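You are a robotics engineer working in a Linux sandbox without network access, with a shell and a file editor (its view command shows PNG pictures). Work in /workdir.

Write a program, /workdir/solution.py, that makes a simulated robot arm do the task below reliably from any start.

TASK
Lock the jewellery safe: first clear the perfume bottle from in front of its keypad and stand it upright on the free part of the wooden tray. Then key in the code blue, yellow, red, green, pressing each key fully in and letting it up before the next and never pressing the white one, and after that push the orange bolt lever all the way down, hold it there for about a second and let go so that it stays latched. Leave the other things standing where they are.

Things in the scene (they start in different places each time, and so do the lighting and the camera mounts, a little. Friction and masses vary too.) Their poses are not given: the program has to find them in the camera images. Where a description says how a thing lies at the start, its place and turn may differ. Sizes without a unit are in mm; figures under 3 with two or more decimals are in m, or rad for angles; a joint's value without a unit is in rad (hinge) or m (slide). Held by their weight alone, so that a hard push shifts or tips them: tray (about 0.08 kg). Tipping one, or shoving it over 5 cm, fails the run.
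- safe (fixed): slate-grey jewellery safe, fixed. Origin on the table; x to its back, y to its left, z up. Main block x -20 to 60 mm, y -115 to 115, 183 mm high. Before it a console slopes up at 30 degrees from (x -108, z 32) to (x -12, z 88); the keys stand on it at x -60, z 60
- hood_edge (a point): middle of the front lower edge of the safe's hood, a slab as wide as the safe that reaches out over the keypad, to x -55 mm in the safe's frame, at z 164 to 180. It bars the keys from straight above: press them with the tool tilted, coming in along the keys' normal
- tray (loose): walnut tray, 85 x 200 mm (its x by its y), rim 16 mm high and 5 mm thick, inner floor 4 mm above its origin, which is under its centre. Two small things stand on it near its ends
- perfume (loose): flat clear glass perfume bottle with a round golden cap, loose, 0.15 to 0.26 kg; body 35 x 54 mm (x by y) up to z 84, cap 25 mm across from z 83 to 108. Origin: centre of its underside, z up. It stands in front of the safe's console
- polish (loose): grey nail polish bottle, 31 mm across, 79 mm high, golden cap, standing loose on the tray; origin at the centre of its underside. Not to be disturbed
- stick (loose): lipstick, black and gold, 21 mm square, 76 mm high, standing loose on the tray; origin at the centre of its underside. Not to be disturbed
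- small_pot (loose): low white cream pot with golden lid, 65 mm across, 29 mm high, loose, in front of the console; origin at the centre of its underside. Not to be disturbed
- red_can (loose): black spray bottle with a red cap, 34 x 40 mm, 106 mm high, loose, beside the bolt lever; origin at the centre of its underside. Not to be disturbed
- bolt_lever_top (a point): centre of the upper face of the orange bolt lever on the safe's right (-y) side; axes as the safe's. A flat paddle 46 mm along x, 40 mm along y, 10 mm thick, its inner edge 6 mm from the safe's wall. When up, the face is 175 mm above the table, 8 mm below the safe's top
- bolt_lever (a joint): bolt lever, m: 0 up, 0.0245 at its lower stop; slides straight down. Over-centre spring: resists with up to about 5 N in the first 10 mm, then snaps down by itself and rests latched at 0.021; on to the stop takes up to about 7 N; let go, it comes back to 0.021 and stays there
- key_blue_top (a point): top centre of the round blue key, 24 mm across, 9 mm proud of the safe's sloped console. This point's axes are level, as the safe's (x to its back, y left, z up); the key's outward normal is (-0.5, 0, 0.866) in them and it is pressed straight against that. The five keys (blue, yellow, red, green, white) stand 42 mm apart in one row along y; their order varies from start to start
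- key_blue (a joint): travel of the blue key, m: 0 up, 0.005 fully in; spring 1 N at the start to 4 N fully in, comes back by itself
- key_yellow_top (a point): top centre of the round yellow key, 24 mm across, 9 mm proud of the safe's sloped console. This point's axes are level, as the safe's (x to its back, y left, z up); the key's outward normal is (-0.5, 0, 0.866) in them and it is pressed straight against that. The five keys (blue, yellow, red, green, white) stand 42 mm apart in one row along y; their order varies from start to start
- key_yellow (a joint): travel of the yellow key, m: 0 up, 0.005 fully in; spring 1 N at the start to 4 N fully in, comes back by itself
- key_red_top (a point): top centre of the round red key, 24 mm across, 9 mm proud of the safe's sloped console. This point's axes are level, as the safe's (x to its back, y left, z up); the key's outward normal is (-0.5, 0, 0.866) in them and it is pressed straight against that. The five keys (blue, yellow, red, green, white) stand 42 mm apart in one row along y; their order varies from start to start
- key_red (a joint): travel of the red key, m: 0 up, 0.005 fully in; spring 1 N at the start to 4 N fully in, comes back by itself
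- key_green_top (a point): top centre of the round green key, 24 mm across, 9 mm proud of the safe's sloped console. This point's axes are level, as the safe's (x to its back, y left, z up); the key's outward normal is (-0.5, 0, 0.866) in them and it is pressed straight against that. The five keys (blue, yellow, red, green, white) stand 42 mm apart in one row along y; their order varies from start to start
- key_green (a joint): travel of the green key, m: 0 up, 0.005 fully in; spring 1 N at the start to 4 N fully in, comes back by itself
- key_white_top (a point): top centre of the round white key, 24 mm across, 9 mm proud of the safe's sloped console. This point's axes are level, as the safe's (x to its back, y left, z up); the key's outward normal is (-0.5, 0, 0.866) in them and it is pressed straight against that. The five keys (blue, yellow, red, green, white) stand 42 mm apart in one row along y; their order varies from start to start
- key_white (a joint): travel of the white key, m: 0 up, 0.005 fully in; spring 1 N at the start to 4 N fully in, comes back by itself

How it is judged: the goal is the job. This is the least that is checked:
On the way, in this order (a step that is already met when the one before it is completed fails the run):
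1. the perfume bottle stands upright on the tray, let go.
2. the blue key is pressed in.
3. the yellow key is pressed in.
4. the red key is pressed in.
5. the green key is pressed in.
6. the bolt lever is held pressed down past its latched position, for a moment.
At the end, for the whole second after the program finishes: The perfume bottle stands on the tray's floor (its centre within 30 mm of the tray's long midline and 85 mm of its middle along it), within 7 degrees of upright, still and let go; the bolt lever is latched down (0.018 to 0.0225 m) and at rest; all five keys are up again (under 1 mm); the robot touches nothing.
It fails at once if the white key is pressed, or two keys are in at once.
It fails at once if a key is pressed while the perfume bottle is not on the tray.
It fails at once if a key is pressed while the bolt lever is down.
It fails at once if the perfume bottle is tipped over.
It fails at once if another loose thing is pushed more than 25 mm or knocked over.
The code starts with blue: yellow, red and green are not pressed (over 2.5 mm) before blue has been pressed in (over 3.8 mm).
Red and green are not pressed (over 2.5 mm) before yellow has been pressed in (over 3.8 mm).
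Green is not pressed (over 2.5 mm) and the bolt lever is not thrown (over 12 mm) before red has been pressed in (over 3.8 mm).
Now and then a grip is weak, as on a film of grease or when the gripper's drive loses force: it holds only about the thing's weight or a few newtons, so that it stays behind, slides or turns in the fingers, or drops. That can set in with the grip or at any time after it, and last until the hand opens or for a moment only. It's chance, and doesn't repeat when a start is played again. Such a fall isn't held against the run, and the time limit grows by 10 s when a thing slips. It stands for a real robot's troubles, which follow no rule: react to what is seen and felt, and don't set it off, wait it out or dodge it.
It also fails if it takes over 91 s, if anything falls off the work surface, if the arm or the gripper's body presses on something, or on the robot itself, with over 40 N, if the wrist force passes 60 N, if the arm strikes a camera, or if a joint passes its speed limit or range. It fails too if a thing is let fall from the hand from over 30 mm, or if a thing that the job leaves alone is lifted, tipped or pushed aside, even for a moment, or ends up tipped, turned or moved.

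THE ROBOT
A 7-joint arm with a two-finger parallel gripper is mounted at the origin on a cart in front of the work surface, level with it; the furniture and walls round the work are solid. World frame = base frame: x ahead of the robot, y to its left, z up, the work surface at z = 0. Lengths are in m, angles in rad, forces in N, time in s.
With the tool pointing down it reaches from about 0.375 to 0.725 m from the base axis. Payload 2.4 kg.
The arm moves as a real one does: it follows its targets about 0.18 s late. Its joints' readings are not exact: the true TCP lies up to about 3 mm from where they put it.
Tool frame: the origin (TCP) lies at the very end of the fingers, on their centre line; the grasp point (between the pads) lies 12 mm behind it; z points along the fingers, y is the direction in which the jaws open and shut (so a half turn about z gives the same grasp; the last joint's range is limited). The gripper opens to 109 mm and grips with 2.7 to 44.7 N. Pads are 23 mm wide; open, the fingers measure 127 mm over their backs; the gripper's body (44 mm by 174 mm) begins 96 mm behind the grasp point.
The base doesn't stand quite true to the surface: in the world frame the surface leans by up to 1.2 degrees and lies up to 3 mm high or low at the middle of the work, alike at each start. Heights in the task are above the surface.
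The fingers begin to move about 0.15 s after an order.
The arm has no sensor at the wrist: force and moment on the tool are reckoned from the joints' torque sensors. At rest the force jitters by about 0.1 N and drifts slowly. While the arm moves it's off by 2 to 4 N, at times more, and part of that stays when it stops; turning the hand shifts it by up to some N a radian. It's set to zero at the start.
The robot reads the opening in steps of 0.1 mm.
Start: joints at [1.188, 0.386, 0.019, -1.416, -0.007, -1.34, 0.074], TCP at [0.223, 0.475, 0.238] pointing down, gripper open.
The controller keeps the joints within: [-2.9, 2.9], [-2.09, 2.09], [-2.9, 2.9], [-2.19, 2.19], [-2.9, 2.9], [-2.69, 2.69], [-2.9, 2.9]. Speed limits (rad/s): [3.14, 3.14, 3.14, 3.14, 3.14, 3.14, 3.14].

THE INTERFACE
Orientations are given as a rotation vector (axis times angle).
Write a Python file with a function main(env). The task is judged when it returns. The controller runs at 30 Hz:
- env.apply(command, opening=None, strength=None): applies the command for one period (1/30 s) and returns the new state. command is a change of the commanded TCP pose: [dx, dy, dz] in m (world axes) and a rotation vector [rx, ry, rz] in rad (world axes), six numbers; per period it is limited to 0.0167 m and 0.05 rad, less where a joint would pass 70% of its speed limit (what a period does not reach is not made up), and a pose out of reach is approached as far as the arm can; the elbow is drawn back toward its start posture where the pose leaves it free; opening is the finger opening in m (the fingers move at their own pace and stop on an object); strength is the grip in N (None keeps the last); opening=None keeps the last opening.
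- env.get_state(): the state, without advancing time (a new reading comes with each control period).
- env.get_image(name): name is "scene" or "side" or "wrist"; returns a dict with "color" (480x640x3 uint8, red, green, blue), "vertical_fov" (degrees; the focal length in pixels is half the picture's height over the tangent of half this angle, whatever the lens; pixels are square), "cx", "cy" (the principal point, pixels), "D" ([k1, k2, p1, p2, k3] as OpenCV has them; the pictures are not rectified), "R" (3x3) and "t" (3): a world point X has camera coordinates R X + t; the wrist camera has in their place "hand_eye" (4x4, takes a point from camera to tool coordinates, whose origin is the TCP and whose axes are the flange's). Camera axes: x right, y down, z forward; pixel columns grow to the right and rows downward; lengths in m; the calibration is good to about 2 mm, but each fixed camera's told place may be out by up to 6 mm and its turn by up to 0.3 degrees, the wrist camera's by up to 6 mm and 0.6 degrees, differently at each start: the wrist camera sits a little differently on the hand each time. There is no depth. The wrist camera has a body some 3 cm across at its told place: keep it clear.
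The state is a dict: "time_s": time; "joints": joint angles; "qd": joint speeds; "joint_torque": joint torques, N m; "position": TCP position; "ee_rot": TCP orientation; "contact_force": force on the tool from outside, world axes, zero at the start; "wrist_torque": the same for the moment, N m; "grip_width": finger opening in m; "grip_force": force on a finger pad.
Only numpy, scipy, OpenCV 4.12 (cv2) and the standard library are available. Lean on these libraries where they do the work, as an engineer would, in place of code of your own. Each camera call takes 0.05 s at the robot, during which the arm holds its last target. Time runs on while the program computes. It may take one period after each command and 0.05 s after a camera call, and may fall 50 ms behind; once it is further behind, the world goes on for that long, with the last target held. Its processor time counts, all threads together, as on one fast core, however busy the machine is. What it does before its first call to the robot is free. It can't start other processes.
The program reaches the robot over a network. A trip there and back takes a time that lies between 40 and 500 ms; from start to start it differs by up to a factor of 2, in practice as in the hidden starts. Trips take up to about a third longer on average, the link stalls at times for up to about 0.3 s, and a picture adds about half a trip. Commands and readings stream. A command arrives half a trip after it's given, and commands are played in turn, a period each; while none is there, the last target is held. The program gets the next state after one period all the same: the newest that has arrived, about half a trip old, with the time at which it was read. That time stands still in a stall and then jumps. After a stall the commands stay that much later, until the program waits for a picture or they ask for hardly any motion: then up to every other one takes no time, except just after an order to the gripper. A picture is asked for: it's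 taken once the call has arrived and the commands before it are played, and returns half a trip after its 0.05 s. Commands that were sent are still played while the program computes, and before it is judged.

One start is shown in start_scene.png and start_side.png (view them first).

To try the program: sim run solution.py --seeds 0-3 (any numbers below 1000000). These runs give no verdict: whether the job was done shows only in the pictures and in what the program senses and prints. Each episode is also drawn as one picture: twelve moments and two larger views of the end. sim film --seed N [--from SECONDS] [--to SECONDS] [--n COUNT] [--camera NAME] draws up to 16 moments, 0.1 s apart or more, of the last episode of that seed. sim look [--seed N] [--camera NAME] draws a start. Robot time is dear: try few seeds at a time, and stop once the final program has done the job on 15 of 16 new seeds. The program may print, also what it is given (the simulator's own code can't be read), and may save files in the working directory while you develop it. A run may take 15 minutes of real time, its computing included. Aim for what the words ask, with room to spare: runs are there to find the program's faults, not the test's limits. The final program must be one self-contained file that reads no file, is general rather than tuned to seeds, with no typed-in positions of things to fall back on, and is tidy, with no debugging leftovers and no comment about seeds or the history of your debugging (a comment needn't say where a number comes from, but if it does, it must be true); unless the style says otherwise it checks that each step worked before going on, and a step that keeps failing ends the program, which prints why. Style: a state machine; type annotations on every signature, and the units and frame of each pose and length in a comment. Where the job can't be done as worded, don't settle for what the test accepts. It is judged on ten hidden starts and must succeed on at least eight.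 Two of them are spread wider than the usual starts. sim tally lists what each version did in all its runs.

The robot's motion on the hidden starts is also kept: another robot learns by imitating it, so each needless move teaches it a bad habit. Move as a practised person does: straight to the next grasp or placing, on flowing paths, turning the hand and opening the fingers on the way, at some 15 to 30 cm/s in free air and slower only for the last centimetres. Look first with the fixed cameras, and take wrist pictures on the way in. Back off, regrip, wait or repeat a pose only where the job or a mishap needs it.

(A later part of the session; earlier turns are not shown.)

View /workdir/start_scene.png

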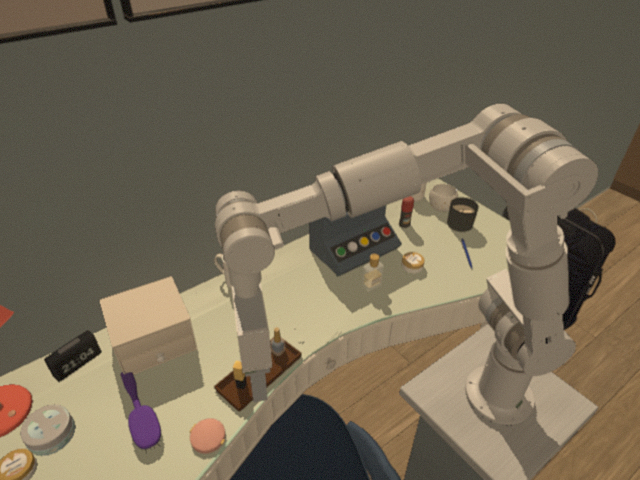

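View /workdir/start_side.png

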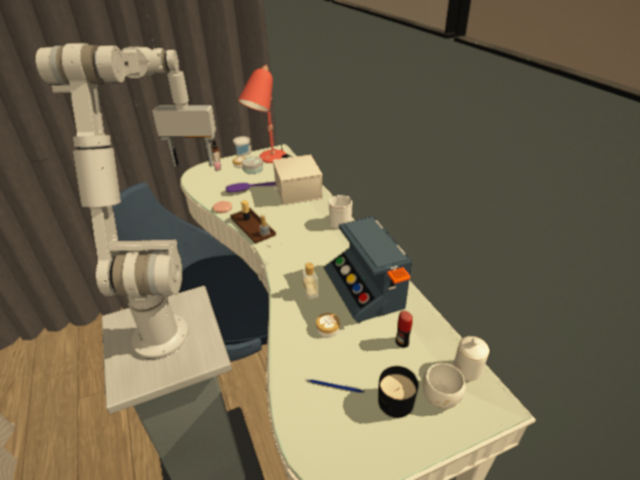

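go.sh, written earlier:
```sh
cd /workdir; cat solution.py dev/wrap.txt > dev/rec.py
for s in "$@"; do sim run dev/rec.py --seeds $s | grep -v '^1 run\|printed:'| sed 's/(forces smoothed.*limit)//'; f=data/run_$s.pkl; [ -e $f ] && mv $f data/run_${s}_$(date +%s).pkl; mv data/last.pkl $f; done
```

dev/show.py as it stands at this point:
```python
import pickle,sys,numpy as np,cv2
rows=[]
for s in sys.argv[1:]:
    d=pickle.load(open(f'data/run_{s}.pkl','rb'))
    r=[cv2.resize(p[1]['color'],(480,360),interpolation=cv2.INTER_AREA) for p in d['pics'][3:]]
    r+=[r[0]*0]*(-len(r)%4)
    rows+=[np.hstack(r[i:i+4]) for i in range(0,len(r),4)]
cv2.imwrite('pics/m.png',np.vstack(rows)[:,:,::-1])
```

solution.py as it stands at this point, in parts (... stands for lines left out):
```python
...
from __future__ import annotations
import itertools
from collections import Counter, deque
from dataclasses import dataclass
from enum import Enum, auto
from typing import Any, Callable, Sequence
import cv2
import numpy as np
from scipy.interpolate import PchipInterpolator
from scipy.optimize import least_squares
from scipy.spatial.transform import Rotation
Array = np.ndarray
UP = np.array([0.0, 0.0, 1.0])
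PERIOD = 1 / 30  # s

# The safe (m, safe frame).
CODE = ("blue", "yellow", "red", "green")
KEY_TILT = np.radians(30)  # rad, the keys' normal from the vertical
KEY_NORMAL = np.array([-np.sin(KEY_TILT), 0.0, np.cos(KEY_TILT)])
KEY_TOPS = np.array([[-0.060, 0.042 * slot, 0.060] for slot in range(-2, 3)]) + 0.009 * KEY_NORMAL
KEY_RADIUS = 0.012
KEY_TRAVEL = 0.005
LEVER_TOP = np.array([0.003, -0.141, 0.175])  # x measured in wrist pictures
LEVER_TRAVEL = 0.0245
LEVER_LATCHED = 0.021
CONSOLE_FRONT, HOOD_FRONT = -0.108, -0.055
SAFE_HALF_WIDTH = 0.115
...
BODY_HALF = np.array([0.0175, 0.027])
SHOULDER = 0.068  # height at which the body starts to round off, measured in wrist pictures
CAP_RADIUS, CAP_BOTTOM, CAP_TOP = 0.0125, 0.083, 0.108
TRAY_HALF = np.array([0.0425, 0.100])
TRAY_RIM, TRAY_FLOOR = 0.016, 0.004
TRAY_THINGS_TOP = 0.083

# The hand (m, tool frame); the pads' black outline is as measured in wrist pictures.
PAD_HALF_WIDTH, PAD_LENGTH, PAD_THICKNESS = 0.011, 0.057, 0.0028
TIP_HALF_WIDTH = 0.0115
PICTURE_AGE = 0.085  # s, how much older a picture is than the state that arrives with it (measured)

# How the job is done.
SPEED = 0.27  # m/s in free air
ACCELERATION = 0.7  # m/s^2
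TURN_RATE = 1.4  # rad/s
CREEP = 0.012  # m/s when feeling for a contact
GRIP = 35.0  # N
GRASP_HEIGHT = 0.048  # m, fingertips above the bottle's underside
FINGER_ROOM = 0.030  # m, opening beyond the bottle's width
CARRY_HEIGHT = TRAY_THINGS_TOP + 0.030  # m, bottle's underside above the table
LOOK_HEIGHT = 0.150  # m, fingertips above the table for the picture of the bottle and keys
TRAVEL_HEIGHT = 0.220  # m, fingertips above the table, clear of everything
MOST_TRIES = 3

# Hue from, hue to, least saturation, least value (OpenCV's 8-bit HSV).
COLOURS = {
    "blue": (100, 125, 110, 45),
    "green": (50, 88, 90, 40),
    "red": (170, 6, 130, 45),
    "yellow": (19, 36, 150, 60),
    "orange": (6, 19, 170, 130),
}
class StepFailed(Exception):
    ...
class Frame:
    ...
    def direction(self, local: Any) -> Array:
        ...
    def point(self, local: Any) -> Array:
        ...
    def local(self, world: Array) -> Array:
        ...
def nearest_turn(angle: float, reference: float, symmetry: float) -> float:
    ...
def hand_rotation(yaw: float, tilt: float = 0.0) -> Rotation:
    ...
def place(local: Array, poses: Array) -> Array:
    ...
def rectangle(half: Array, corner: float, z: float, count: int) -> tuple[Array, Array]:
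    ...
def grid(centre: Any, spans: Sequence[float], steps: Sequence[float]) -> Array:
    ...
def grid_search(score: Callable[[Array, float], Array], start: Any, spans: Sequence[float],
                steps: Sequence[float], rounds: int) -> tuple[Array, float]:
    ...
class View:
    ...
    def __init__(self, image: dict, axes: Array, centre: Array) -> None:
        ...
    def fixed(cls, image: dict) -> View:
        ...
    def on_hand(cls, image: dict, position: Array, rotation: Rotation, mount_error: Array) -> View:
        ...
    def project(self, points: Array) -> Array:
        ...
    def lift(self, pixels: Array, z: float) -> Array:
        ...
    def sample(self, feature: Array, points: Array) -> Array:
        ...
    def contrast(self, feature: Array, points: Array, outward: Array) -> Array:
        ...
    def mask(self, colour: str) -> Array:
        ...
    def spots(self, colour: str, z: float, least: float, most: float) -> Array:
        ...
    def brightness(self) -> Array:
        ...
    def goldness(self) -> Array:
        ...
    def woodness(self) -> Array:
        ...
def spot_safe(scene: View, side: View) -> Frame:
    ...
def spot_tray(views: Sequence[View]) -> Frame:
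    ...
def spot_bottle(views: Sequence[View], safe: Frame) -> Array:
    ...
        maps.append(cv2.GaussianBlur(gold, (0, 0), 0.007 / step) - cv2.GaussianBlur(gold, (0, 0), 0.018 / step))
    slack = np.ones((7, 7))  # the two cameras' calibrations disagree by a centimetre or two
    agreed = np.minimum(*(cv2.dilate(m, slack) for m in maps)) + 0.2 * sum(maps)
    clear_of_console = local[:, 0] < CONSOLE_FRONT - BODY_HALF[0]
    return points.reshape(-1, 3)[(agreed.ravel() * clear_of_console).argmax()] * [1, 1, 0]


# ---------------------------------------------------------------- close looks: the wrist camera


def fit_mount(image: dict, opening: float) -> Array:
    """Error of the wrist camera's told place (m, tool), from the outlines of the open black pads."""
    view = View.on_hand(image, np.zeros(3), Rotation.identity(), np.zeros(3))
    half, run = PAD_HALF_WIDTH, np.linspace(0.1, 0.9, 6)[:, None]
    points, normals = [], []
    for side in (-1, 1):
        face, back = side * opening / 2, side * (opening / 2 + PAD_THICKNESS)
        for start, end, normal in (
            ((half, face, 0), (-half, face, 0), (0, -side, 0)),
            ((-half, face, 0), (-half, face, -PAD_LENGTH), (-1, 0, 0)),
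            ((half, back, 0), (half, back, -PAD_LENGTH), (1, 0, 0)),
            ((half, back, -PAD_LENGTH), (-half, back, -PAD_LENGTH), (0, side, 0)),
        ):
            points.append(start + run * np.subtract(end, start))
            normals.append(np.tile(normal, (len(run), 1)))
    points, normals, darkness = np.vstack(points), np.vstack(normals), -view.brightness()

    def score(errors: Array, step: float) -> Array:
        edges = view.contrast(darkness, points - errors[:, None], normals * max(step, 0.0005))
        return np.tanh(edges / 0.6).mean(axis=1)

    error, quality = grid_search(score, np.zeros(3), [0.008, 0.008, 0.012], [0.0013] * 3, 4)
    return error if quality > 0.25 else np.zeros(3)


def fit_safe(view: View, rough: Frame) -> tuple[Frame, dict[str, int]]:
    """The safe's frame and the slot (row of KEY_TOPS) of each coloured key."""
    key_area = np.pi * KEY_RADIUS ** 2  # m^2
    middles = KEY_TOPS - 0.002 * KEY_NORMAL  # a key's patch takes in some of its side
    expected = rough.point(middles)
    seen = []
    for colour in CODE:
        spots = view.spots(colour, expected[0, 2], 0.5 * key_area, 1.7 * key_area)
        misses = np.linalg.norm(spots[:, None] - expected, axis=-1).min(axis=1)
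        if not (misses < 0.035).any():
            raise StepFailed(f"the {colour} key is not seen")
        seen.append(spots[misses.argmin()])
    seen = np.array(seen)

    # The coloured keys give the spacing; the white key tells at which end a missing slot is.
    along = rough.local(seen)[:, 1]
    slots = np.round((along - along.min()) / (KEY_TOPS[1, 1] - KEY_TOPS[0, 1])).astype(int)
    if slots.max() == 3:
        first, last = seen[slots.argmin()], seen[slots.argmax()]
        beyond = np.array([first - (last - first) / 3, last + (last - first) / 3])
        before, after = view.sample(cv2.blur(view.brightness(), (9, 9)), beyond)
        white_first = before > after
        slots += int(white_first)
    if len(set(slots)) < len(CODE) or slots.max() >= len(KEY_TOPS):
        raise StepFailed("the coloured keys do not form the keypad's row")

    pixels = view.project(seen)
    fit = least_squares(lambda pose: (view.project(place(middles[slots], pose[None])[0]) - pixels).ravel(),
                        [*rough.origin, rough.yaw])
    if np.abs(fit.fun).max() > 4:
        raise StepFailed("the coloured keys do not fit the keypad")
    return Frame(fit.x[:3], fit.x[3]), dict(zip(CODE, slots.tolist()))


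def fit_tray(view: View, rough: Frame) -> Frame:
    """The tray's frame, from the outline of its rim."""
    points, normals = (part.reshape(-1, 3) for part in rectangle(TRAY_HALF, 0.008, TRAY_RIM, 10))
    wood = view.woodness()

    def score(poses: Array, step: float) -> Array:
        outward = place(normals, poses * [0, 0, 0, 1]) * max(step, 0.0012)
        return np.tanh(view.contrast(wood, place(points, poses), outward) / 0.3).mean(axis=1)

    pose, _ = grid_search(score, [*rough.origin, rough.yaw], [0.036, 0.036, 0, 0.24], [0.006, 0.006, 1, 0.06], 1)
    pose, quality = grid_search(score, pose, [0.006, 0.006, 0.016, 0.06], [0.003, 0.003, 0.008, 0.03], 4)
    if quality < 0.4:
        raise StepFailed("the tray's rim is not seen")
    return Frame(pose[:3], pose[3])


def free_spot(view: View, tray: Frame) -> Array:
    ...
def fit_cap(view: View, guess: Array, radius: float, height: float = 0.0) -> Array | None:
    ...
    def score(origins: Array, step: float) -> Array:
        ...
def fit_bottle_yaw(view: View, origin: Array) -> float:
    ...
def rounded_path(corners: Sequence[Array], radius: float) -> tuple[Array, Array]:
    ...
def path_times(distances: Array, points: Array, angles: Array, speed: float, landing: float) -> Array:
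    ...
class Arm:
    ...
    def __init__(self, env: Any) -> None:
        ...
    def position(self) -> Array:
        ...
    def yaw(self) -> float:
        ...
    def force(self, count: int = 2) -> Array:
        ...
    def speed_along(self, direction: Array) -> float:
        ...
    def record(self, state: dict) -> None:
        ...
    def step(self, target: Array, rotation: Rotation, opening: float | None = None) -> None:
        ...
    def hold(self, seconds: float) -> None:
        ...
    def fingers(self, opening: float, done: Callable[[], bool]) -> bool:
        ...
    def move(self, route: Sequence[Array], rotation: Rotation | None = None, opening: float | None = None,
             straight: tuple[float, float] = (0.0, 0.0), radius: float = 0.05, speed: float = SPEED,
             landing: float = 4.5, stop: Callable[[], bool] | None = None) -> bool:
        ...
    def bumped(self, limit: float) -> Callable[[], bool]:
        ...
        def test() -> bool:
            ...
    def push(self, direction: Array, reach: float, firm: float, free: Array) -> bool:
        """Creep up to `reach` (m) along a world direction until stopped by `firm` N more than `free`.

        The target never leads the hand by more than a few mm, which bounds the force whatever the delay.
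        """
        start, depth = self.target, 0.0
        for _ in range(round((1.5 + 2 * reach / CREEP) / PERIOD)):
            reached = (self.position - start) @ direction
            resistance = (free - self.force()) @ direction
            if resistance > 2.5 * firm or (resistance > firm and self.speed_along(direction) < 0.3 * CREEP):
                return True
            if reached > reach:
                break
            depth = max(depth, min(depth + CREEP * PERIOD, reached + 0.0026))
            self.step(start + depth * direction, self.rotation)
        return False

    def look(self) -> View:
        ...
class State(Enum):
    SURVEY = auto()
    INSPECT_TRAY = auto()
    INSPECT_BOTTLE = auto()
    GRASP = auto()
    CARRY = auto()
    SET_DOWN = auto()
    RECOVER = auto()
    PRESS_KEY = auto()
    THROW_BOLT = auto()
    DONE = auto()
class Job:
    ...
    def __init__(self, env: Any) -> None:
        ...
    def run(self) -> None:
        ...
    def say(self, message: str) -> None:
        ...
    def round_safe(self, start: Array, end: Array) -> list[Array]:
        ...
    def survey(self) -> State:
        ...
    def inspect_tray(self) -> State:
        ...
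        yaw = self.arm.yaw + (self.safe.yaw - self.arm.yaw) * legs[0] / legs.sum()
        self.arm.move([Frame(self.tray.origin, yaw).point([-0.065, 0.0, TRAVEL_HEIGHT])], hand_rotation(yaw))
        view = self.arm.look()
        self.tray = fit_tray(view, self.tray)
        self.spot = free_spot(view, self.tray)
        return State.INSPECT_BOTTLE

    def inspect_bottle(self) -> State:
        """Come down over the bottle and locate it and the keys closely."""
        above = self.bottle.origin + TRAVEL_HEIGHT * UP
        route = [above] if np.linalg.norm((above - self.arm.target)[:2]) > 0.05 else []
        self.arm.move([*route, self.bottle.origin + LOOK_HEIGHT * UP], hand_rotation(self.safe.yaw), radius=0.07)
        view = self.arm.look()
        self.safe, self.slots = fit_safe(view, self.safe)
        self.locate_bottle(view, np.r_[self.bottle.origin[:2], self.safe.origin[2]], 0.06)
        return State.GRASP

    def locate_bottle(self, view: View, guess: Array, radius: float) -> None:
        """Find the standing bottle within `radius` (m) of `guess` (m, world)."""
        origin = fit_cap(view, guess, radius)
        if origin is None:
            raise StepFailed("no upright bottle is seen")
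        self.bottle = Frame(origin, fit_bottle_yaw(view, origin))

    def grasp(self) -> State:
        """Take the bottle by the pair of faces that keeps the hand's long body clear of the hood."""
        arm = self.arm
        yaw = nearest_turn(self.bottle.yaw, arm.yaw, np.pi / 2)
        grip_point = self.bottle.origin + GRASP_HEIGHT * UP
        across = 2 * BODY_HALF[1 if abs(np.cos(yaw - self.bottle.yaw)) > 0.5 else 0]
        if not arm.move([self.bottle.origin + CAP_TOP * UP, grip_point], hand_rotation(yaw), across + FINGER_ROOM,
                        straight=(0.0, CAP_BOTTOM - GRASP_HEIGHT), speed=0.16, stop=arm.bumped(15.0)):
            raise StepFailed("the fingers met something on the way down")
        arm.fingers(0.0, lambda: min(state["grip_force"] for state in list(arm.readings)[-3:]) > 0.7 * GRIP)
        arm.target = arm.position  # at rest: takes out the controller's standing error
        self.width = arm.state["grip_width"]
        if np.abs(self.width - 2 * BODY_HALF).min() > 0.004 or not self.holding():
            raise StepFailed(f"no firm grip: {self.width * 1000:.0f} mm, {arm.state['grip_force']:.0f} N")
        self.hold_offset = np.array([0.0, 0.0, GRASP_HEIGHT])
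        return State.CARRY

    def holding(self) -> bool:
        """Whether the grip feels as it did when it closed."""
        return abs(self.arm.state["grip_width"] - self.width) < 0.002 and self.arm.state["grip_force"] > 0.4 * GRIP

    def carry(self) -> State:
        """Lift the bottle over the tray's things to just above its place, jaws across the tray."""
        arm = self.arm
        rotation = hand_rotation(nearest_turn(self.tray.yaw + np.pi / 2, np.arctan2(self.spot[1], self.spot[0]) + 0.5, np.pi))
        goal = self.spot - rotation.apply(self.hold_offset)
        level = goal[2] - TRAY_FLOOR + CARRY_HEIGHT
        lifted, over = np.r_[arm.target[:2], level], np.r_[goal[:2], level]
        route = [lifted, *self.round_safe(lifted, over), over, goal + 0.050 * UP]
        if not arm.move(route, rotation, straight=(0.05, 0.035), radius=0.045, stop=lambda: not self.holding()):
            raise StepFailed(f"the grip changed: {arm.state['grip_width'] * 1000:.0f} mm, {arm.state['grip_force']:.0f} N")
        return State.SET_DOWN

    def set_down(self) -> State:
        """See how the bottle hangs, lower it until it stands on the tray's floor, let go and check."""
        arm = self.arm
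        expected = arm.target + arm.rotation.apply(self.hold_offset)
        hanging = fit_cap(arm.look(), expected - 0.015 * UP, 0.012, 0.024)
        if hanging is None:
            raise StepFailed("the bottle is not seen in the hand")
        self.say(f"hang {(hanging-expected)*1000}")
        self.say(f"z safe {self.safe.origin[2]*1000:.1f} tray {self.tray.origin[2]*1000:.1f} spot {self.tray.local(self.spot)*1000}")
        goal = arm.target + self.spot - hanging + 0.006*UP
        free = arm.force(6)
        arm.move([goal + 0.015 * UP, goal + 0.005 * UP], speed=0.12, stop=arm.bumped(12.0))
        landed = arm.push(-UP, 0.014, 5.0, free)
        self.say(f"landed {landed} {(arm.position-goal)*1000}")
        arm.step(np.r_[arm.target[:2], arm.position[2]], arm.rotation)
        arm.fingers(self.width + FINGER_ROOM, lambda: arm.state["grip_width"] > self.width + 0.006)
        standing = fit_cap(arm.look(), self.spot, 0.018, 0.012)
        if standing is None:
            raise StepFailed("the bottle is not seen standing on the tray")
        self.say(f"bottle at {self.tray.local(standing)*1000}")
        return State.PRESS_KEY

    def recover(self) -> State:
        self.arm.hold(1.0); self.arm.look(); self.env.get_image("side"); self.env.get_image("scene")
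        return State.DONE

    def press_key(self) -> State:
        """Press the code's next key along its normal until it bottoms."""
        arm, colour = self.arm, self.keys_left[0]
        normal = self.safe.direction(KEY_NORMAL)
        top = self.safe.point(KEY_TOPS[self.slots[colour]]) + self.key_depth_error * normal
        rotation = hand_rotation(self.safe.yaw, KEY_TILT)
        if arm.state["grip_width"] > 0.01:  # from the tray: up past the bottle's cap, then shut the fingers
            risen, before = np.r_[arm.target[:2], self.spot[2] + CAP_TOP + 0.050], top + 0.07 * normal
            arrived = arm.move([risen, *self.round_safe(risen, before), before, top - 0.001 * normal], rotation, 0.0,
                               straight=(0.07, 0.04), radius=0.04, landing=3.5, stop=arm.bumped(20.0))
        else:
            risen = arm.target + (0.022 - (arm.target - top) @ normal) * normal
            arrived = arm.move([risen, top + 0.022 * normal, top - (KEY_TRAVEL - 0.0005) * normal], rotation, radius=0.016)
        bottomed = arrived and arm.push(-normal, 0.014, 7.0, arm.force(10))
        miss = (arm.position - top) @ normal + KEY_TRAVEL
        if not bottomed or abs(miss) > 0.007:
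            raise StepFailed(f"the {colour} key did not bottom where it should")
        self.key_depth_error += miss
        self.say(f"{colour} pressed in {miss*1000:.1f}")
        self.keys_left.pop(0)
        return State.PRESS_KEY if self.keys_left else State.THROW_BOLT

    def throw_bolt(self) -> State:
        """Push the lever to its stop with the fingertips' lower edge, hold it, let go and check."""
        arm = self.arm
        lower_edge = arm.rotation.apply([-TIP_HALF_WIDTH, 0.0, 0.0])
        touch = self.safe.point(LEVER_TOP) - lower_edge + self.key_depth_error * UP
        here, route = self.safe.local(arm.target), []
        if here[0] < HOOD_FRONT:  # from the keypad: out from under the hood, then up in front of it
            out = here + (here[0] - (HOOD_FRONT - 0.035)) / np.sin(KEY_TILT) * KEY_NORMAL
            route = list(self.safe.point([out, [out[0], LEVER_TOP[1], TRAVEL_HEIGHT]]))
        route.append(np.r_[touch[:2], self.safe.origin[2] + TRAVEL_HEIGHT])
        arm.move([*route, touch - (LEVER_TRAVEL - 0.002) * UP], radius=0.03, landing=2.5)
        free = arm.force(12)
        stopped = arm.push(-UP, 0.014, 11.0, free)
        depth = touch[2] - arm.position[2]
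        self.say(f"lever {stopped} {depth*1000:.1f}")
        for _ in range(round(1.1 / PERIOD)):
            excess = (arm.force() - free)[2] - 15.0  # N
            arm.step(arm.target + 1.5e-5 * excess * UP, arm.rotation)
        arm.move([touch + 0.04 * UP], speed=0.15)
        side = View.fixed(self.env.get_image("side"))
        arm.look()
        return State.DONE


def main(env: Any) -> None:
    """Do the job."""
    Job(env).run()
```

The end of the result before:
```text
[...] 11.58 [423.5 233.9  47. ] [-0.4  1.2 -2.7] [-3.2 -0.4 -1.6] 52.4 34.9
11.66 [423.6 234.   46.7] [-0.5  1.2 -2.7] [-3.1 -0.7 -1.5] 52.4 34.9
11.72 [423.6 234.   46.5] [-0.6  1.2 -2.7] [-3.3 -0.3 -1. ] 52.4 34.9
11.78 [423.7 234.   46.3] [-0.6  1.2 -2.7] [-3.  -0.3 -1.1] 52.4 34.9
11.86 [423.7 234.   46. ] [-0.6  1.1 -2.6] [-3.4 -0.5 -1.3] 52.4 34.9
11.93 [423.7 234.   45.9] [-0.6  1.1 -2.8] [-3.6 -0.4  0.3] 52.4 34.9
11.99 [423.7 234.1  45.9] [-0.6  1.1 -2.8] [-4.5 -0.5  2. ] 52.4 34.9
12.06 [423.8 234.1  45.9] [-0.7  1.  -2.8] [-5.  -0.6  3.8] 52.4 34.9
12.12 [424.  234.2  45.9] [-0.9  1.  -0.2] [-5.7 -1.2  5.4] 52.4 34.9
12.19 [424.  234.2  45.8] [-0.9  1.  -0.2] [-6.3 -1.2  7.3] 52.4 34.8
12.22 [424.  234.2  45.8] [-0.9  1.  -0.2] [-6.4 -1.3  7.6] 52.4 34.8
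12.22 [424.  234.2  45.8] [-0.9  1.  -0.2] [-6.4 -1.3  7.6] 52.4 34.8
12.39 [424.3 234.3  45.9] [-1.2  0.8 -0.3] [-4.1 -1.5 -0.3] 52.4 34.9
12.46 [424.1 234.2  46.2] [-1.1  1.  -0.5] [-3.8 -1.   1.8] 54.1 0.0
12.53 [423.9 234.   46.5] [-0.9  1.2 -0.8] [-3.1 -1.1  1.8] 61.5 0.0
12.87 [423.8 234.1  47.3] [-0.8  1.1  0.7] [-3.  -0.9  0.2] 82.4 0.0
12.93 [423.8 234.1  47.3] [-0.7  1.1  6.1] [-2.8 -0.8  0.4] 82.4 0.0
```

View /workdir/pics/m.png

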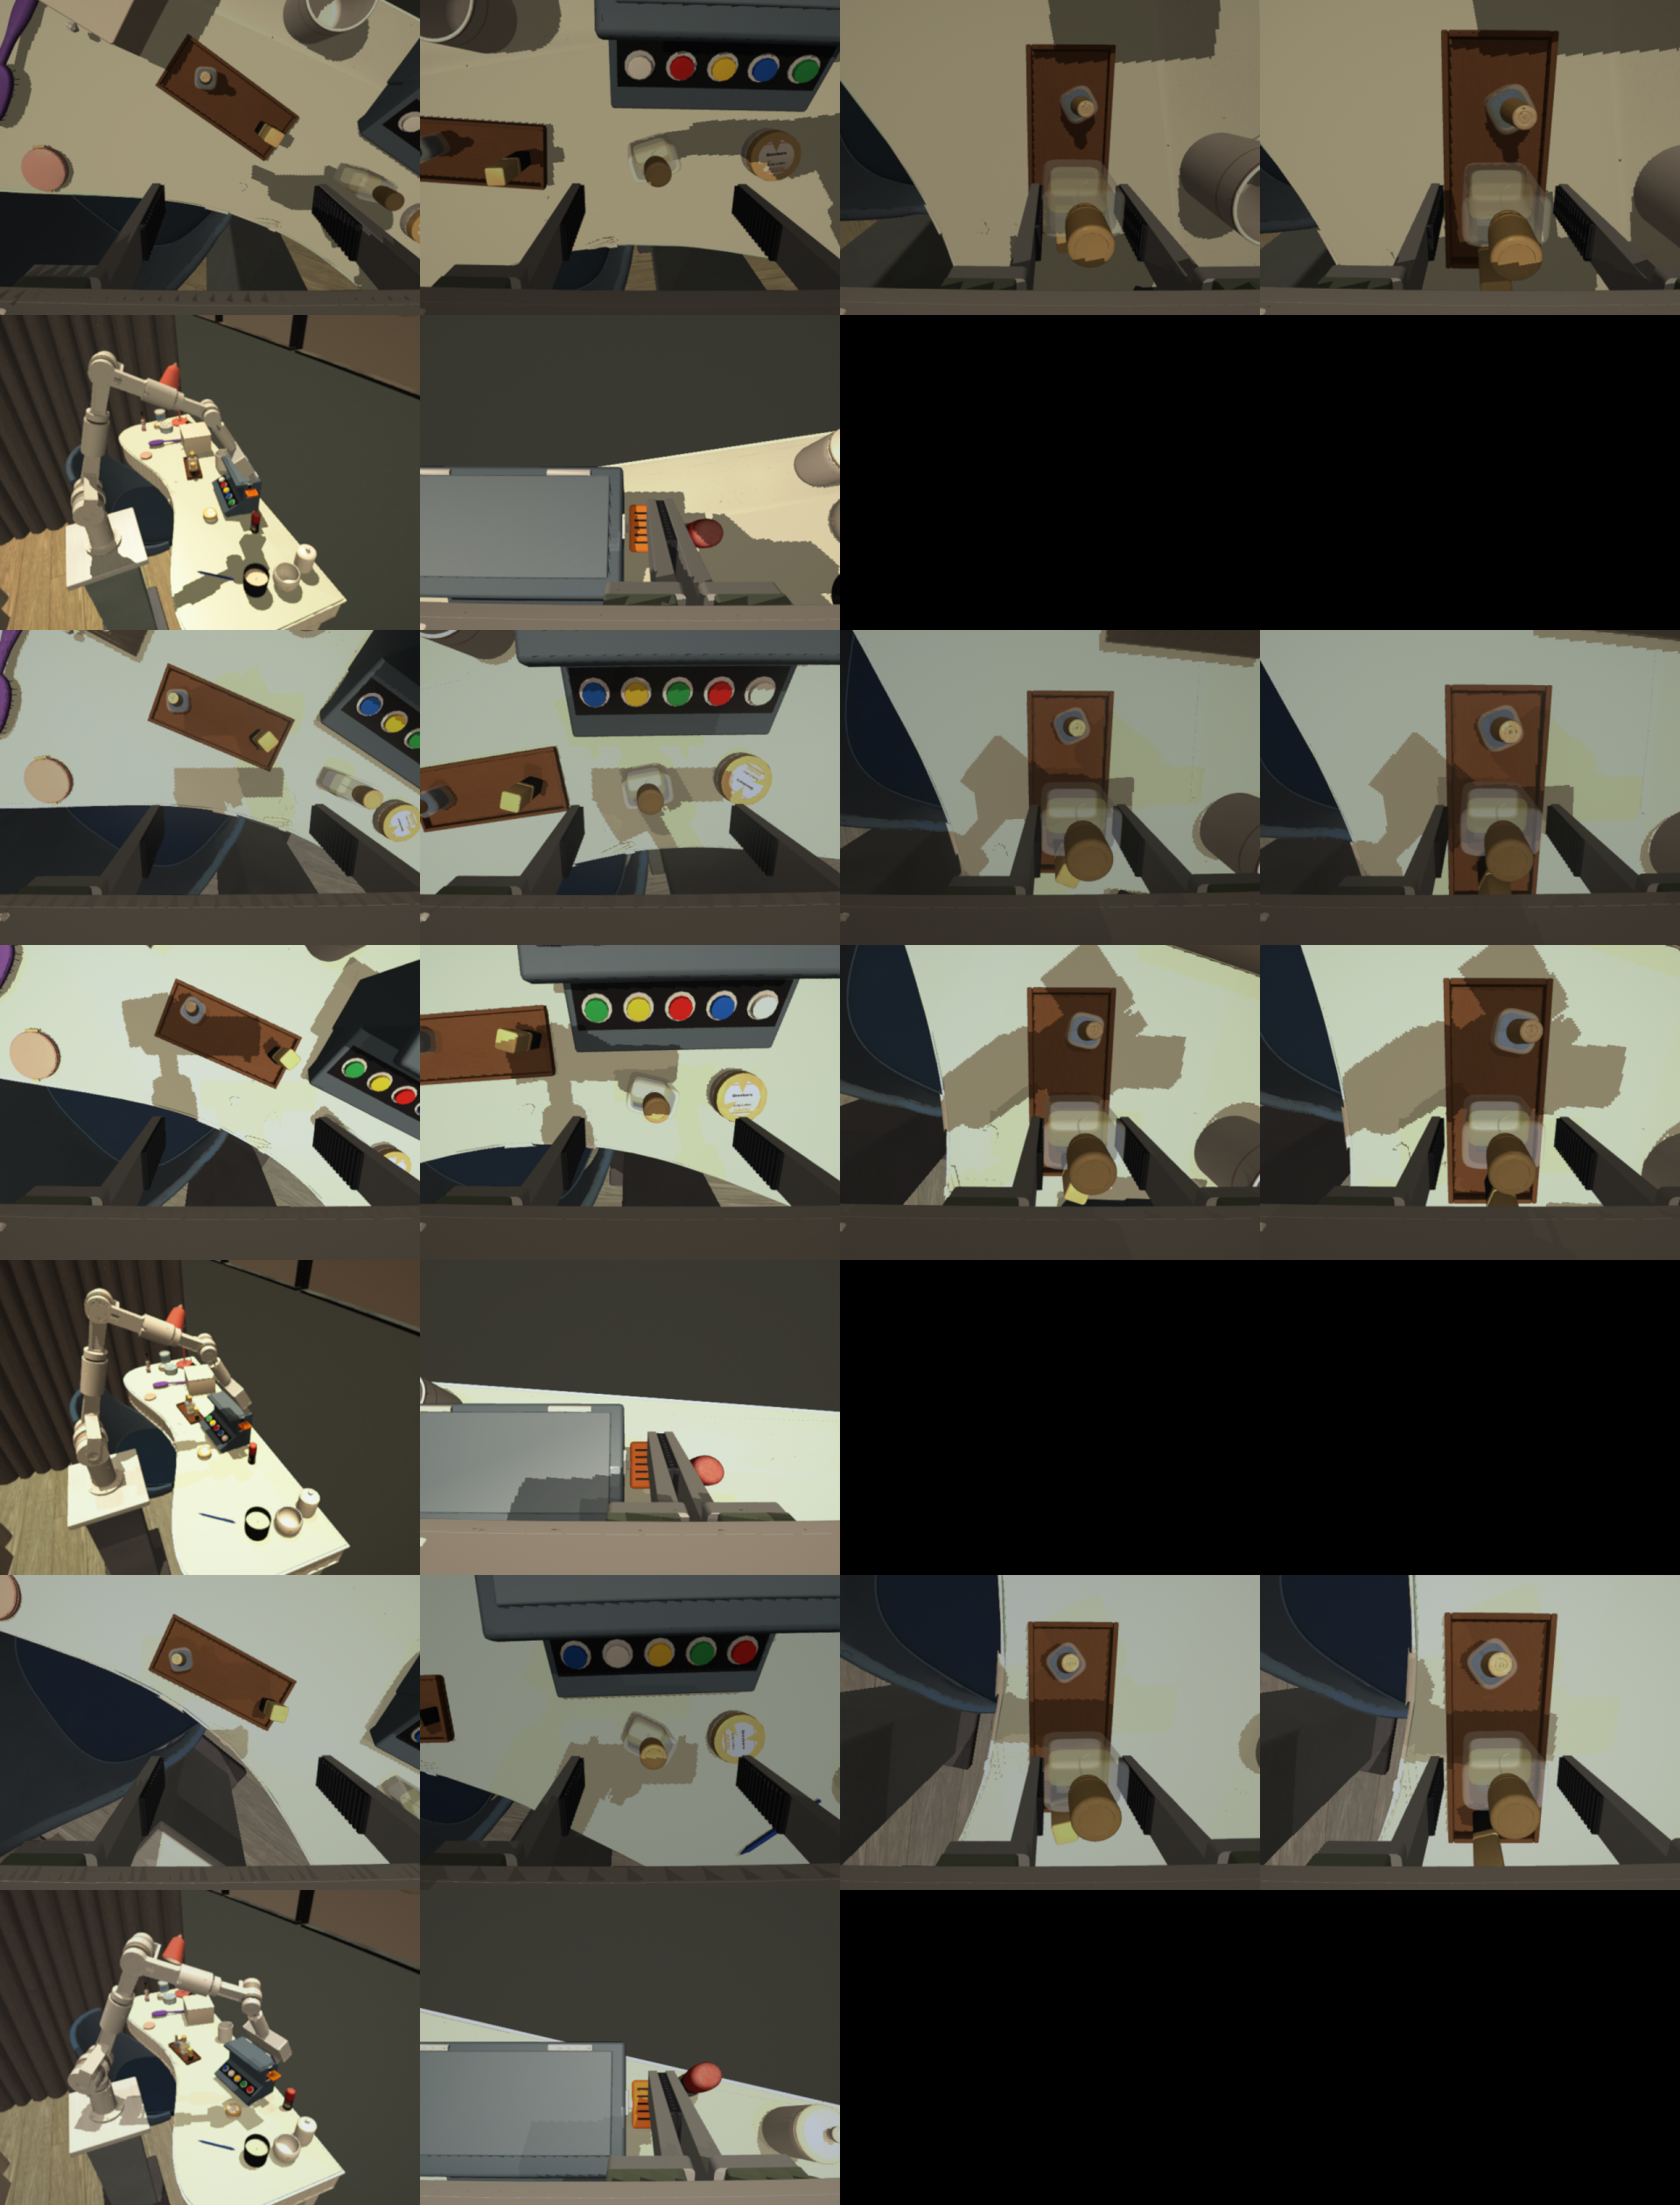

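```bash
cd /workdir; python3 - <<'E'
s=open('solution.py').read()
def rep(a,b):
    global s
    assert s.count(a)==1,a
    s=s.replace(a,b)
def between(a,b,new):
    global s
    i=s.index(a);j=s.index(b,i);s=s[:i]+new+s[j:]
rep("""# The hand (m, tool frame); the pads' black outline is as measured in wrist pictures.
PAD_HALF_WIDTH, PAD_LENGTH, PAD_THICKNESS = 0.011, 0.057, 0.0028
""","""# The hand (m, tool frame); the pads' outline is calibrated from wrist pictures and felt key depths.
PAD_HALF_WIDTH, PAD_THICKNESS, PAD_END, PAD_ROOT = 0.011, 0.0028, -0.0025, -0.0595
""")
between("            ((half, face, 0)","        ):","""            ((half, face, PAD_END), (-half, face, PAD_END), (0, -side, 0)),
            ((-half, face, PAD_END), (-half, face, PAD_ROOT), (-1, 0, 0)),
            ((half, back, PAD_END), (half, back, PAD_ROOT), (1, 0, 0)),
            ((half, back, PAD_ROOT), (-half, back, PAD_ROOT), (0, side, 0)),
""")
rep("[0.008, 0.008, 0.012]","[0.009] * 3")
between("    # The coloured keys give the spacing","\n\ndef fit_tray","""    along = rough.local(seen)[:, 1]
    slots = np.round((along - along.min()) / KEY_PITCH).astype(int)
    if sorted(slots) == [0, 1, 2, 3]:  # white is at one end: the one with a light disc on the black panel
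        first, last = seen[slots.argmin()], seen[slots.argmax()]
        ends = np.array([first - (last - first) / 3, last + (last - first) / 3])[:, None]
        up_slope = np.cross([0.0, 1.0, 0.0], KEY_NORMAL)
        spokes = rough.direction([up_slope, -up_slope, [0, 1, 0], [0, -1, 0]])
        disc = view.sample(view.brightness(), ends + 0.005 * spokes).min(axis=1)
        panel = view.sample(view.brightness(), ends + 0.020 * spokes - rough.direction(0.006 * KEY_NORMAL)).mean(axis=1)
        slots += int((disc - panel).argmax() == 0)
    if len(set(slots)) < len(CODE) or slots.max() >= len(KEY_TOPS):
        raise StepFailed("the coloured keys do not form the keypad's row")

    pixels = view.project(seen)
    fit = least_squares(lambda pose: (view.project(place(middles[slots], pose[None])[0]) - pixels).ravel(),
                        [*rough.origin, rough.yaw])
    safe = Frame(fit.x[:3], fit.x[3])
    if np.abs(fit.fun).max() > 4 or np.linalg.norm(safe.point(LEVER_TOP) - rough.point(LEVER_TOP)) > 0.032:
        raise StepFailed("the keys do not fit the safe that the fixed cameras saw")
    return safe, dict(zip(CODE, slots.tolist()))
""")
rep("KEY_TOPS = np.array([[-0.060, 0.042 * slot,","KEY_PITCH = 0.042\nKEY_TOPS = np.array([[-0.060, KEY_PITCH * slot,")
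rep("""    points, normals = (part.reshape(-1, 3) for part in rectangle(TRAY_HALF, 0.008, TRAY_RIM, 10))
""","""    blur = 0.0008  # m by which the bright table eats into the dark rim
    points, normals = (part.reshape(-1, 3) for part in rectangle(TRAY_HALF - blur, 0.008, TRAY_RIM, 10))
""")
rep("""        for _ in range(round((1.5 + 2 * reach / CREEP) / PERIOD)):
""","""        for elapsed in np.arange(0, 1.0 + 2 * reach / CREEP, PERIOD):
""")
rep("""            depth = max(depth, min(depth + CREEP * PERIOD, reached + 0.0026))
""","""            lead = min(0.0024 + 0.001 * elapsed, 0.004)  # m
            depth = max(depth, min(depth + CREEP * PERIOD, reached + lead))
""")
between("    def inspect_bottle(","def main(",'''    def inspect_bottle(self) -> State:
        """Come down over the bottle, keeping all keys in view, and locate both closely."""
        x, y, _ = self.safe.local(self.bottle.origin)
        below = self.safe.point([min(x, HOOD_FRONT - 0.100), np.clip(y, -0.04, 0.06), 0.0])
        far = np.linalg.norm((below - self.arm.target)[:2]) > 0.05
        route = [below + TRAVEL_HEIGHT * UP] * int(far) + [below + LOOK_HEIGHT * UP]
        self.arm.move(route, hand_rotation(self.safe.yaw), radius=0.07)
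        view = self.arm.look()
        self.safe, self.slots = fit_safe(view, self.safe)
        origin = fit_cap(view, np.r_[self.bottle.origin[:2], self.safe.origin[2]], 0.06)
        if origin is None:
            raise StepFailed("no upright bottle is seen in front of the safe")
        self.bottle = Frame(origin, fit_bottle_yaw(view, origin))
        return State.GRASP

    def grasp(self) -> State:
        """Take the bottle by the pair of faces that needs the least turn; it keeps the hand off the hood."""
        arm = self.arm
        yaw = nearest_turn(self.bottle.yaw, arm.yaw, np.pi / 2)
        across = 2 * BODY_HALF[int(abs(np.cos(yaw - self.bottle.yaw)) > 0.5)]
        grip_point = self.bottle.origin + GRASP_HEIGHT * UP
        over_cap = self.bottle.origin + CAP_TOP * UP
        route = [over_cap, grip_point] if arm.target[2] > over_cap[2] else [grip_point]
        if not arm.move(route, hand_rotation(yaw), across + FINGER_ROOM, straight=(0.0, CAP_BOTTOM - GRASP_HEIGHT),
                        speed=0.16, stop=arm.bumped(15.0)):
            raise StepFailed("the fingers met something on the way down")
        arm.fingers(0.0, lambda: min(state["grip_force"] for state in list(arm.readings)[-4:]) > 0.5 * GRIP)
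        arm.target = arm.position  # at rest, so this takes out the offset between commands and readings
        self.width = arm.state["grip_width"]
        if np.abs(self.width - 2 * BODY_HALF).min() > 0.004 or not self.grip_firm():
            raise StepFailed(f"no firm grip ({self.grip_report()})")
        self.hold_offset = np.array([0.0, 0.0, GRASP_HEIGHT])
        return State.CARRY

    def grip_report(self) -> str:
        """The grip's opening and force, for a message."""
        return f"{self.arm.state['grip_width'] * 1000:.0f} mm, {self.arm.state['grip_force']:.0f} N"

    def grip_kept(self) -> bool:
        """Whether the fingers are as far apart as when they took hold."""
        return abs(self.arm.state["grip_width"] - self.width) < 0.002

    def grip_firm(self) -> bool:
        """Whether the fingers also press about as hard as ordered."""
        return self.grip_kept() and self.arm.state["grip_force"] > 0.8 * GRIP

    def carry(self) -> State:
        """Lift the bottle over the tray's things to just above its place, jaws across the tray."""
        arm = self.arm
        bearing = np.arctan2(self.spot[1], self.spot[0])
        rotation = hand_rotation(nearest_turn(self.tray.yaw + np.pi / 2, bearing + 0.5, np.pi))
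        goal = self.spot - rotation.apply(self.hold_offset)
        level = goal[2] - TRAY_FLOOR + CARRY_HEIGHT
        lifted, over = np.r_[arm.target[:2], level], np.r_[goal[:2], level]

        def trouble() -> bool:
            """A weakening grip is worth stopping for only while the bottle can go straight back down."""
            over_start = np.linalg.norm((arm.target - self.bottle.origin)[:2]) < 0.01
            return not (self.grip_firm() if over_start else self.grip_kept())

        if not arm.move([lifted, *self.round_safe(lifted, over), over, goal + 0.050 * UP], rotation,
                        straight=(0.05, 0.035), radius=0.045, stop=trouble):
            raise StepFailed(f"the grip gave way ({self.grip_report()})")
        return State.SET_DOWN

    def hanging(self) -> Array | None:
        """The held bottle's underside (m, world) from a wrist picture, or None if it is not seen."""
        expected = self.arm.target + self.arm.rotation.apply(self.hold_offset)
        seen = fit_cap(self.arm.look(), expected - 0.030 * UP, 0.012, 0.036)
        return None if seen is None else np.r_[seen[:2], min(seen[2], expected[2])]  # it cannot slide up

    def lower(self, underside: Array, onto: Array) -> None:
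        """Bring the held bottle's `underside` down `onto` a point (m, world), and let go as it stands."""
        arm = self.arm
        goal, free = arm.target + onto - underside, arm.force(6)
        heights = [height for height in (0.020, 0.003) if goal[2] + height < arm.target[2]]  # m
        if heights:
            arm.move([goal + height * UP for height in heights], speed=0.12, stop=arm.bumped(12.0))
        arm.push(-UP, arm.target[2] - goal[2] + 0.006, 4.5, free)  # in a weak grip it slides and never feels firm
        arm.step(np.r_[arm.target[:2], arm.position[2]], arm.rotation)
        held = arm.state["grip_width"]
        arm.fingers(2 * BODY_HALF[1] + FINGER_ROOM, lambda: arm.state["grip_width"] > held + 0.006)

    def on_tray(self, origin: Array) -> bool:
        """Whether a bottle origin (m, world) is well inside the tray's rim."""
        return bool((np.abs(self.tray.local(origin)[:2]) < [0.014, 0.070]).all())

    def set_down(self) -> State:
        """See how the bottle hangs, stand it on the tray's floor, let go and see that it stands."""
        underside = self.hanging()
        if underside is None or not self.grip_kept():
            raise StepFailed(f"the bottle is not seen in the hand ({self.grip_report()})")
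        self.lower(underside, self.spot)
        standing = fit_cap(self.arm.look(), self.spot, 0.012, 0.012)
        if standing is None or not self.on_tray(standing):
            raise StepFailed("the bottle is not seen standing on the tray")
        self.say(f"the bottle stands on the tray {self.tray.local(standing)*1000} {self.arm.position[2]-self.spot[2]-GRASP_HEIGHT}")
        return State.PRESS_KEY

    def recover(self) -> State:
        """After a slip: put the bottle back or carry it on if it is still held, else look for it."""
        arm = self.arm
        arm.hold(0.3)
        gripped = 0.020 < arm.state["grip_width"] < 2 * BODY_HALF[1] + 0.004
        underside = self.hanging() if gripped else None
        if underside is not None and arm.state["grip_width"] > 0.020:
            at_start = np.linalg.norm((underside - self.bottle.origin)[:2]) < 0.025
            if not at_start:
                self.width = arm.state["grip_width"]
                self.hold_offset = arm.rotation.inv().apply(underside - arm.target)
                return State.SET_DOWN if self.on_tray(underside) else State.CARRY
            self.lower(underside, np.r_[underside[:2], self.bottle.origin[2]])
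            standing = fit_cap(arm.look(), np.r_[underside[:2], self.bottle.origin[2]], 0.012)
            if standing is not None and self.width > 2 * BODY_HALF[0] - 0.004:
                self.bottle = Frame(standing, arm.yaw + np.pi / 2 * (self.width < BODY_HALF.sum()))
                return State.GRASP
        return self.find_bottle()

    def find_bottle(self) -> State:
        """Open the hand, rise clear and find where the bottle now stands."""
        arm, table = self.arm, self.safe.origin[2]
        arm.fingers(FULL_OPENING, lambda: arm.state["grip_width"] > 2 * BODY_HALF[1] + 0.010)
        arm.move([np.r_[arm.target[:2], max(arm.target[2], table + LOOK_HEIGHT)]])
        view = arm.look()
        origin = fit_cap(view, np.r_[arm.target[:2], table], 0.15)
        if origin is None:
            raise StepFailed("the bottle is not seen standing anywhere near the hand")
        if self.on_tray(origin):
            return State.PRESS_KEY
        self.bottle = Frame(origin, fit_bottle_yaw(view, origin))
        return State.GRASP

    def press_key(self) -> State:
        """Press the code's next key along its normal until it bottoms."""
        arm, colour = self.arm, self.keys_left[0]
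        normal = self.safe.direction(KEY_NORMAL)
        top = self.safe.point(KEY_TOPS[self.slots[colour]]) + self.key_depth_error * normal
        rotation = hand_rotation(self.safe.yaw, KEY_TILT)
        if np.linalg.norm(self.safe.local(arm.target) - KEY_TOPS, axis=1).min() > 0.04:
            # From the tray: up past the bottle's cap, then shut the fingers and turn on the way.
            risen, before = np.r_[arm.target[:2], self.spot[2] + CAP_TOP + 0.050], top + 0.07 * normal
            arrived = arm.move([risen, *self.round_safe(risen, before), before, top - 0.002 * normal], rotation, 0.0,
                               straight=(0.07, 0.04), radius=0.04, landing=3.5, stop=arm.bumped(22.0))
        else:
            # From a key: let it up fully, then hop over the row.
            risen = arm.target + (KEY_HOP - (arm.target - top) @ normal) * normal
            arrived = arm.move([risen, top + KEY_HOP * normal, top - (KEY_TRAVEL - 0.001) * normal], rotation,
                               radius=0.016)
        bottomed = arrived and arm.push(-normal, 0.012, 7.0, arm.force(10))
        miss = (arm.position - top) @ normal + KEY_TRAVEL
        if not bottomed or abs(miss) > 0.005:
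            raise StepFailed(f"the {colour} key did not bottom where it should")
        self.key_depth_error += miss
        self.say(f"the {colour} key bottomed {miss * 1000:+.1f} mm from where expected")
        self.keys_left.pop(0)
        return State.PRESS_KEY if self.keys_left else State.THROW_BOLT

    def throw_bolt(self) -> State:
        """Push the lever to its stop with the fingertips' lower edge, hold it, let go and see it latched."""
        arm = self.arm
        lower_edge = arm.rotation.apply([-TIP_HALF_WIDTH, 0.0, 0.0])
        touch = self.safe.point(LEVER_TOP) - lower_edge + self.key_depth_error * UP
        here, route = self.safe.local(arm.target), []
        if here[0] < HOOD_FRONT:  # from the keypad: out from under the hood, then up in front of it
            out = here + (here[0] - (HOOD_FRONT - 0.035)) / np.sin(KEY_TILT) * KEY_NORMAL
            route = list(self.safe.point([out, [out[0], LEVER_TOP[1], TRAVEL_HEIGHT]]))
        above = np.r_[touch[:2], self.safe.origin[2] + TRAVEL_HEIGHT]
        arm.move([*route, above, touch - (LEVER_TRAVEL - 0.002) * UP], radius=0.03, landing=2.5)
        free = arm.force(12)
        stopped = arm.push(-UP, 0.010, 10.0, free)
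        depth = touch[2] - arm.position[2]
        at_stop = stopped and abs(depth - LEVER_TRAVEL) < 0.005
        if at_stop:
            for _ in range(round(BOLT_HOLD / PERIOD)):
                excess = (arm.force() - free)[2] - 14.0  # N
                arm.step(arm.target + 1.5e-5 * excess * UP, arm.rotation)
        arm.move([above], speed=0.15)
        if not at_stop:
            raise StepFailed(f"the lever's stop was not felt ({depth * 1000:.0f} mm down)")
        if not lever_is_down(View.fixed(self.env.get_image("side")), self.lever_up):
            raise StepFailed("the lever is not seen latched")
        self.say(f"the lever stopped {depth * 1000:.1f} mm down and stays latched")
        return State.DONE


''')
rep("\n\n# ---------------------------------------------------------------- close looks",'''

def lever_is_down(side: View, raised: Array) -> bool:
    """Whether the lever shows nearer its latched place than `raised` (m, world), where this camera saw it."""
    misses = [np.linalg.norm(side.spots("orange", place_now[2], 0.0004, 0.003) - place_now, axis=1).min(initial=1.0)
              for place_now in (raised - LEVER_LATCHED * UP, raised)]
    return bool(misses[0] < min(misses[1], 0.03))


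# ---------------------------------------------------------------- close looks''')
rep("MOST_TRIES = 3","KEY_HOP = 0.022  # m, fingertips off the keys between presses\nBOLT_HOLD = 0.8  # s; the arm's lag adds to it\nMOST_TRIES = 3")
rep("TIP_HALF_WIDTH = 0.0115\n","TIP_HALF_WIDTH = 0.0115\nFULL_OPENING = 0.109\n")
open('solution.py','w').write(s)
E
cat > dev/t4.py <<'E'
import pickle,sys
sys.path.insert(0,'.')
from solution import *
for s in sys.argv[1:]:
    d=pickle.load(open(f'data/run_{s}.pkl','rb'));V=[View(*v) for v in d['views']]
    r=spot_safe(View.fixed(d['pics'][0][1]),View.fixed(d['pics'][1][1]));f,sl=fit_safe(V[1],r)
    print(s,sl,np.linalg.norm(f.point(LEVER_TOP)-r.point(LEVER_TOP)).round(3),[lever_is_down(View.fixed(p[1]),r.point(LEVER_TOP)) for p in d['pics'] if p[0]=='side'])
E
python3 dev/t4.py 0 1 2 3 4 5 6 && bash dev/go.sh 1 4 7 8 9 10 11 12
```

```text
0 {'blue': 3, 'yellow': 2, 'red': 4, 'green': 0} 0.015 [False, True]
1 {'blue': 1, 'yellow': 3, 'red': 2, 'green': 4} 0.016 [False]
2 {'blue': 1, 'yellow': 2, 'red': 3, 'green': 0} 0.008 [False, True]
3 {'blue': 0, 'yellow': 4, 'red': 2, 'green': 3} 0.013 [False, True]
4 {'blue': 4, 'yellow': 3, 'red': 1, 'green': 2} 0.016 [False]
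5 {'blue': 1, 'yellow': 3, 'red': 2, 'green': 4} 0.007 [False, True]
6 {'blue': 4, 'yellow': 2, 'red': 0, 'green': 1} 0.008 [False, True]
seed 1: ran (27.79 s)
  peaks : {'wrist_N': 34.3, 'joint_speed': 0.31}
     11.1 s  the bottle stands on the tray [-1.17266253 -3.30132708  5.5       ] 0.0006292236907541188
     15.0 s  the blue key bottomed +0.3 mm from where expected
     16.9 s  the yellow key bottomed +0.6 mm from where expected
     18.7 s  the red key bottomed -0.3 mm from where expected
     20.7 s  the green key bottomed +0.5 mm from where expected
     26.2 s  the lever stopped 25.7 mm down and stays latched
     26.2 s  the safe is locked
seed 1 drawn, picture: /workdir/pics/film_35_1.png
seed 4: ran (26.64 s)
  peaks : {'wrist_N': 30.8, 'joint_speed': 0.46}
     10.7 s  the bottle stands on the tray [0.93543053 0.06225727 4.75      ] 0.0012603221375721702
     14.1 s  the blue key bottomed +0.5 mm from where expected
     15.9 s  the yellow key bottomed -0.2 mm from where expected
     18.0 s  the red key bottomed -0.5 mm from where expected
     19.8 s  the green key bottomed +0.2 mm from where expected
     25.1 s  the lever stopped 25.6 mm down and stays latched
     25.1 s  the safe is locked
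seed 4 drawn, picture: /workdir/pics/film_36_4.png
seed 7: ran (28.73 s)
  peaks : {'wrist_N': 28.37, 'joint_speed': 0.36}
     11.8 s  the bottle stands on the tray [-1.66714111  1.52259541  4.        ] 0.0011799945873479517
     15.7 s  the blue key bottomed +0.6 mm from where expected
     18.1 s  the yellow key bottomed -0.7 mm from where expected
     19.9 s  the red key bottomed +0.1 mm from where expected
     21.7 s  the green key bottomed +0.3 mm from where expected
     27.1 s  the lever stopped 25.2 mm down and stays latched
     27.1 s  the safe is locked
seed 7 drawn, picture: /workdir/pics/film_37_7.png
seed 8: ran (31.93 s, 0.05 s of it while the program computed)
  peaks : {'wrist_N': 34.91, 'joint_speed': 0.34}
      6.2 s  CARRY failed: the grip gave way (52 mm, 26 N)
     14.3 s  the bottle stands on the tray [-1.70570008  4.71916469  2.125     ] 0.00140776840475796
     18.5 s  the blue key bottomed -1.8 mm from where expected
     20.2 s  the yellow key bottomed +0.5 mm from where expected
     22.2 s  the red key bottomed +1.5 mm from where expected
     24.4 s  the green key bottomed -0.6 mm from where expected
     30.2 s  the lever stopped 26.0 mm down and stays latched
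     30.2 s  the safe is locked
seed 8 drawn, picture: /workdir/pics/film_38_8.png
seed 9: ran (26.43 s)
  peaks : {'wrist_N': 30.68, 'joint_speed': 0.41}
     10.3 s  the bottle stands on the tray [0.71785148 0.39701119 4.        ] 0.0009095403818456319
     13.8 s  the blue key bottomed -0.2 mm from where expected
     15.5 s  the yellow key bottomed +0.3 mm from where expected
     17.7 s  the red key bottomed -0.9 mm from where expected
     19.5 s  the green key bottomed -0.4 mm from where expected
     24.8 s  the lever stopped 25.7 mm down and stays latched
     24.8 s  the safe is locked
seed 9 drawn, picture: /workdir/pics/film_39_9.png
seed 10: ran (30.78 s)
  peaks : {'wrist_N': 30.97, 'joint_speed': 0.39}
      6.5 s  CARRY failed: the grip gave way (53 mm, 12 N)
     14.7 s  the bottle stands on the tray [-0.82055851 -0.6720742   5.5       ] -0.0005765567735400989
     18.3 s  the blue key bottomed +0.8 mm from where expected
     20.1 s  the yellow key bottomed +0.7 mm from where expected
     21.8 s  the red key bottomed -0.5 mm from where expected
     23.9 s  the green key bottomed -0.8 mm from where expected
     29.1 s  the lever stopped 24.9 mm down and stays latched
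     29.1 s  the safe is locked
seed 10 drawn, picture: /workdir/pics/film_40_10.png
seed 11: ran (28.49 s)
  peaks : {'wrist_N': 26.59, 'joint_speed': 0.43}
     10.8 s  the bottle stands on the tray [1.2851613  1.26648957 5.125     ] 0.0005216967665512967
     14.6 s  the blue key bottomed +0.9 mm from where expected
     16.8 s  the yellow key bottomed +0.9 mm from where expected
     19.1 s  the red key bottomed -0.5 mm from where expected
     21.4 s  the green key bottomed -0.6 mm from where expected
     26.9 s  the lever stopped 25.3 mm down and stays latched
     26.9 s  the safe is locked
seed 11 drawn, picture: /workdir/pics/film_41_11.png
seed 12: ran (29.52 s)
  peaks : {'wrist_N': 29.39, 'joint_speed': 0.34}
     11.8 s  the bottle stands on the tray [-0.86992138  1.12275915  6.25      ] 0.0012687489608303598
     16.0 s  the blue key bottomed -0.4 mm from where expected
     18.2 s  the yellow key bottomed +1.7 mm from where expected
     20.5 s  the red key bottomed -0.9 mm from where expected
     22.4 s  the green key bottomed -0.4 mm from where expected
     27.9 s  the lever stopped 25.2 mm down and stays latched
     27.9 s  the safe is locked
seed 12 drawn, picture: /workdir/pics/film_42_12.png
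```

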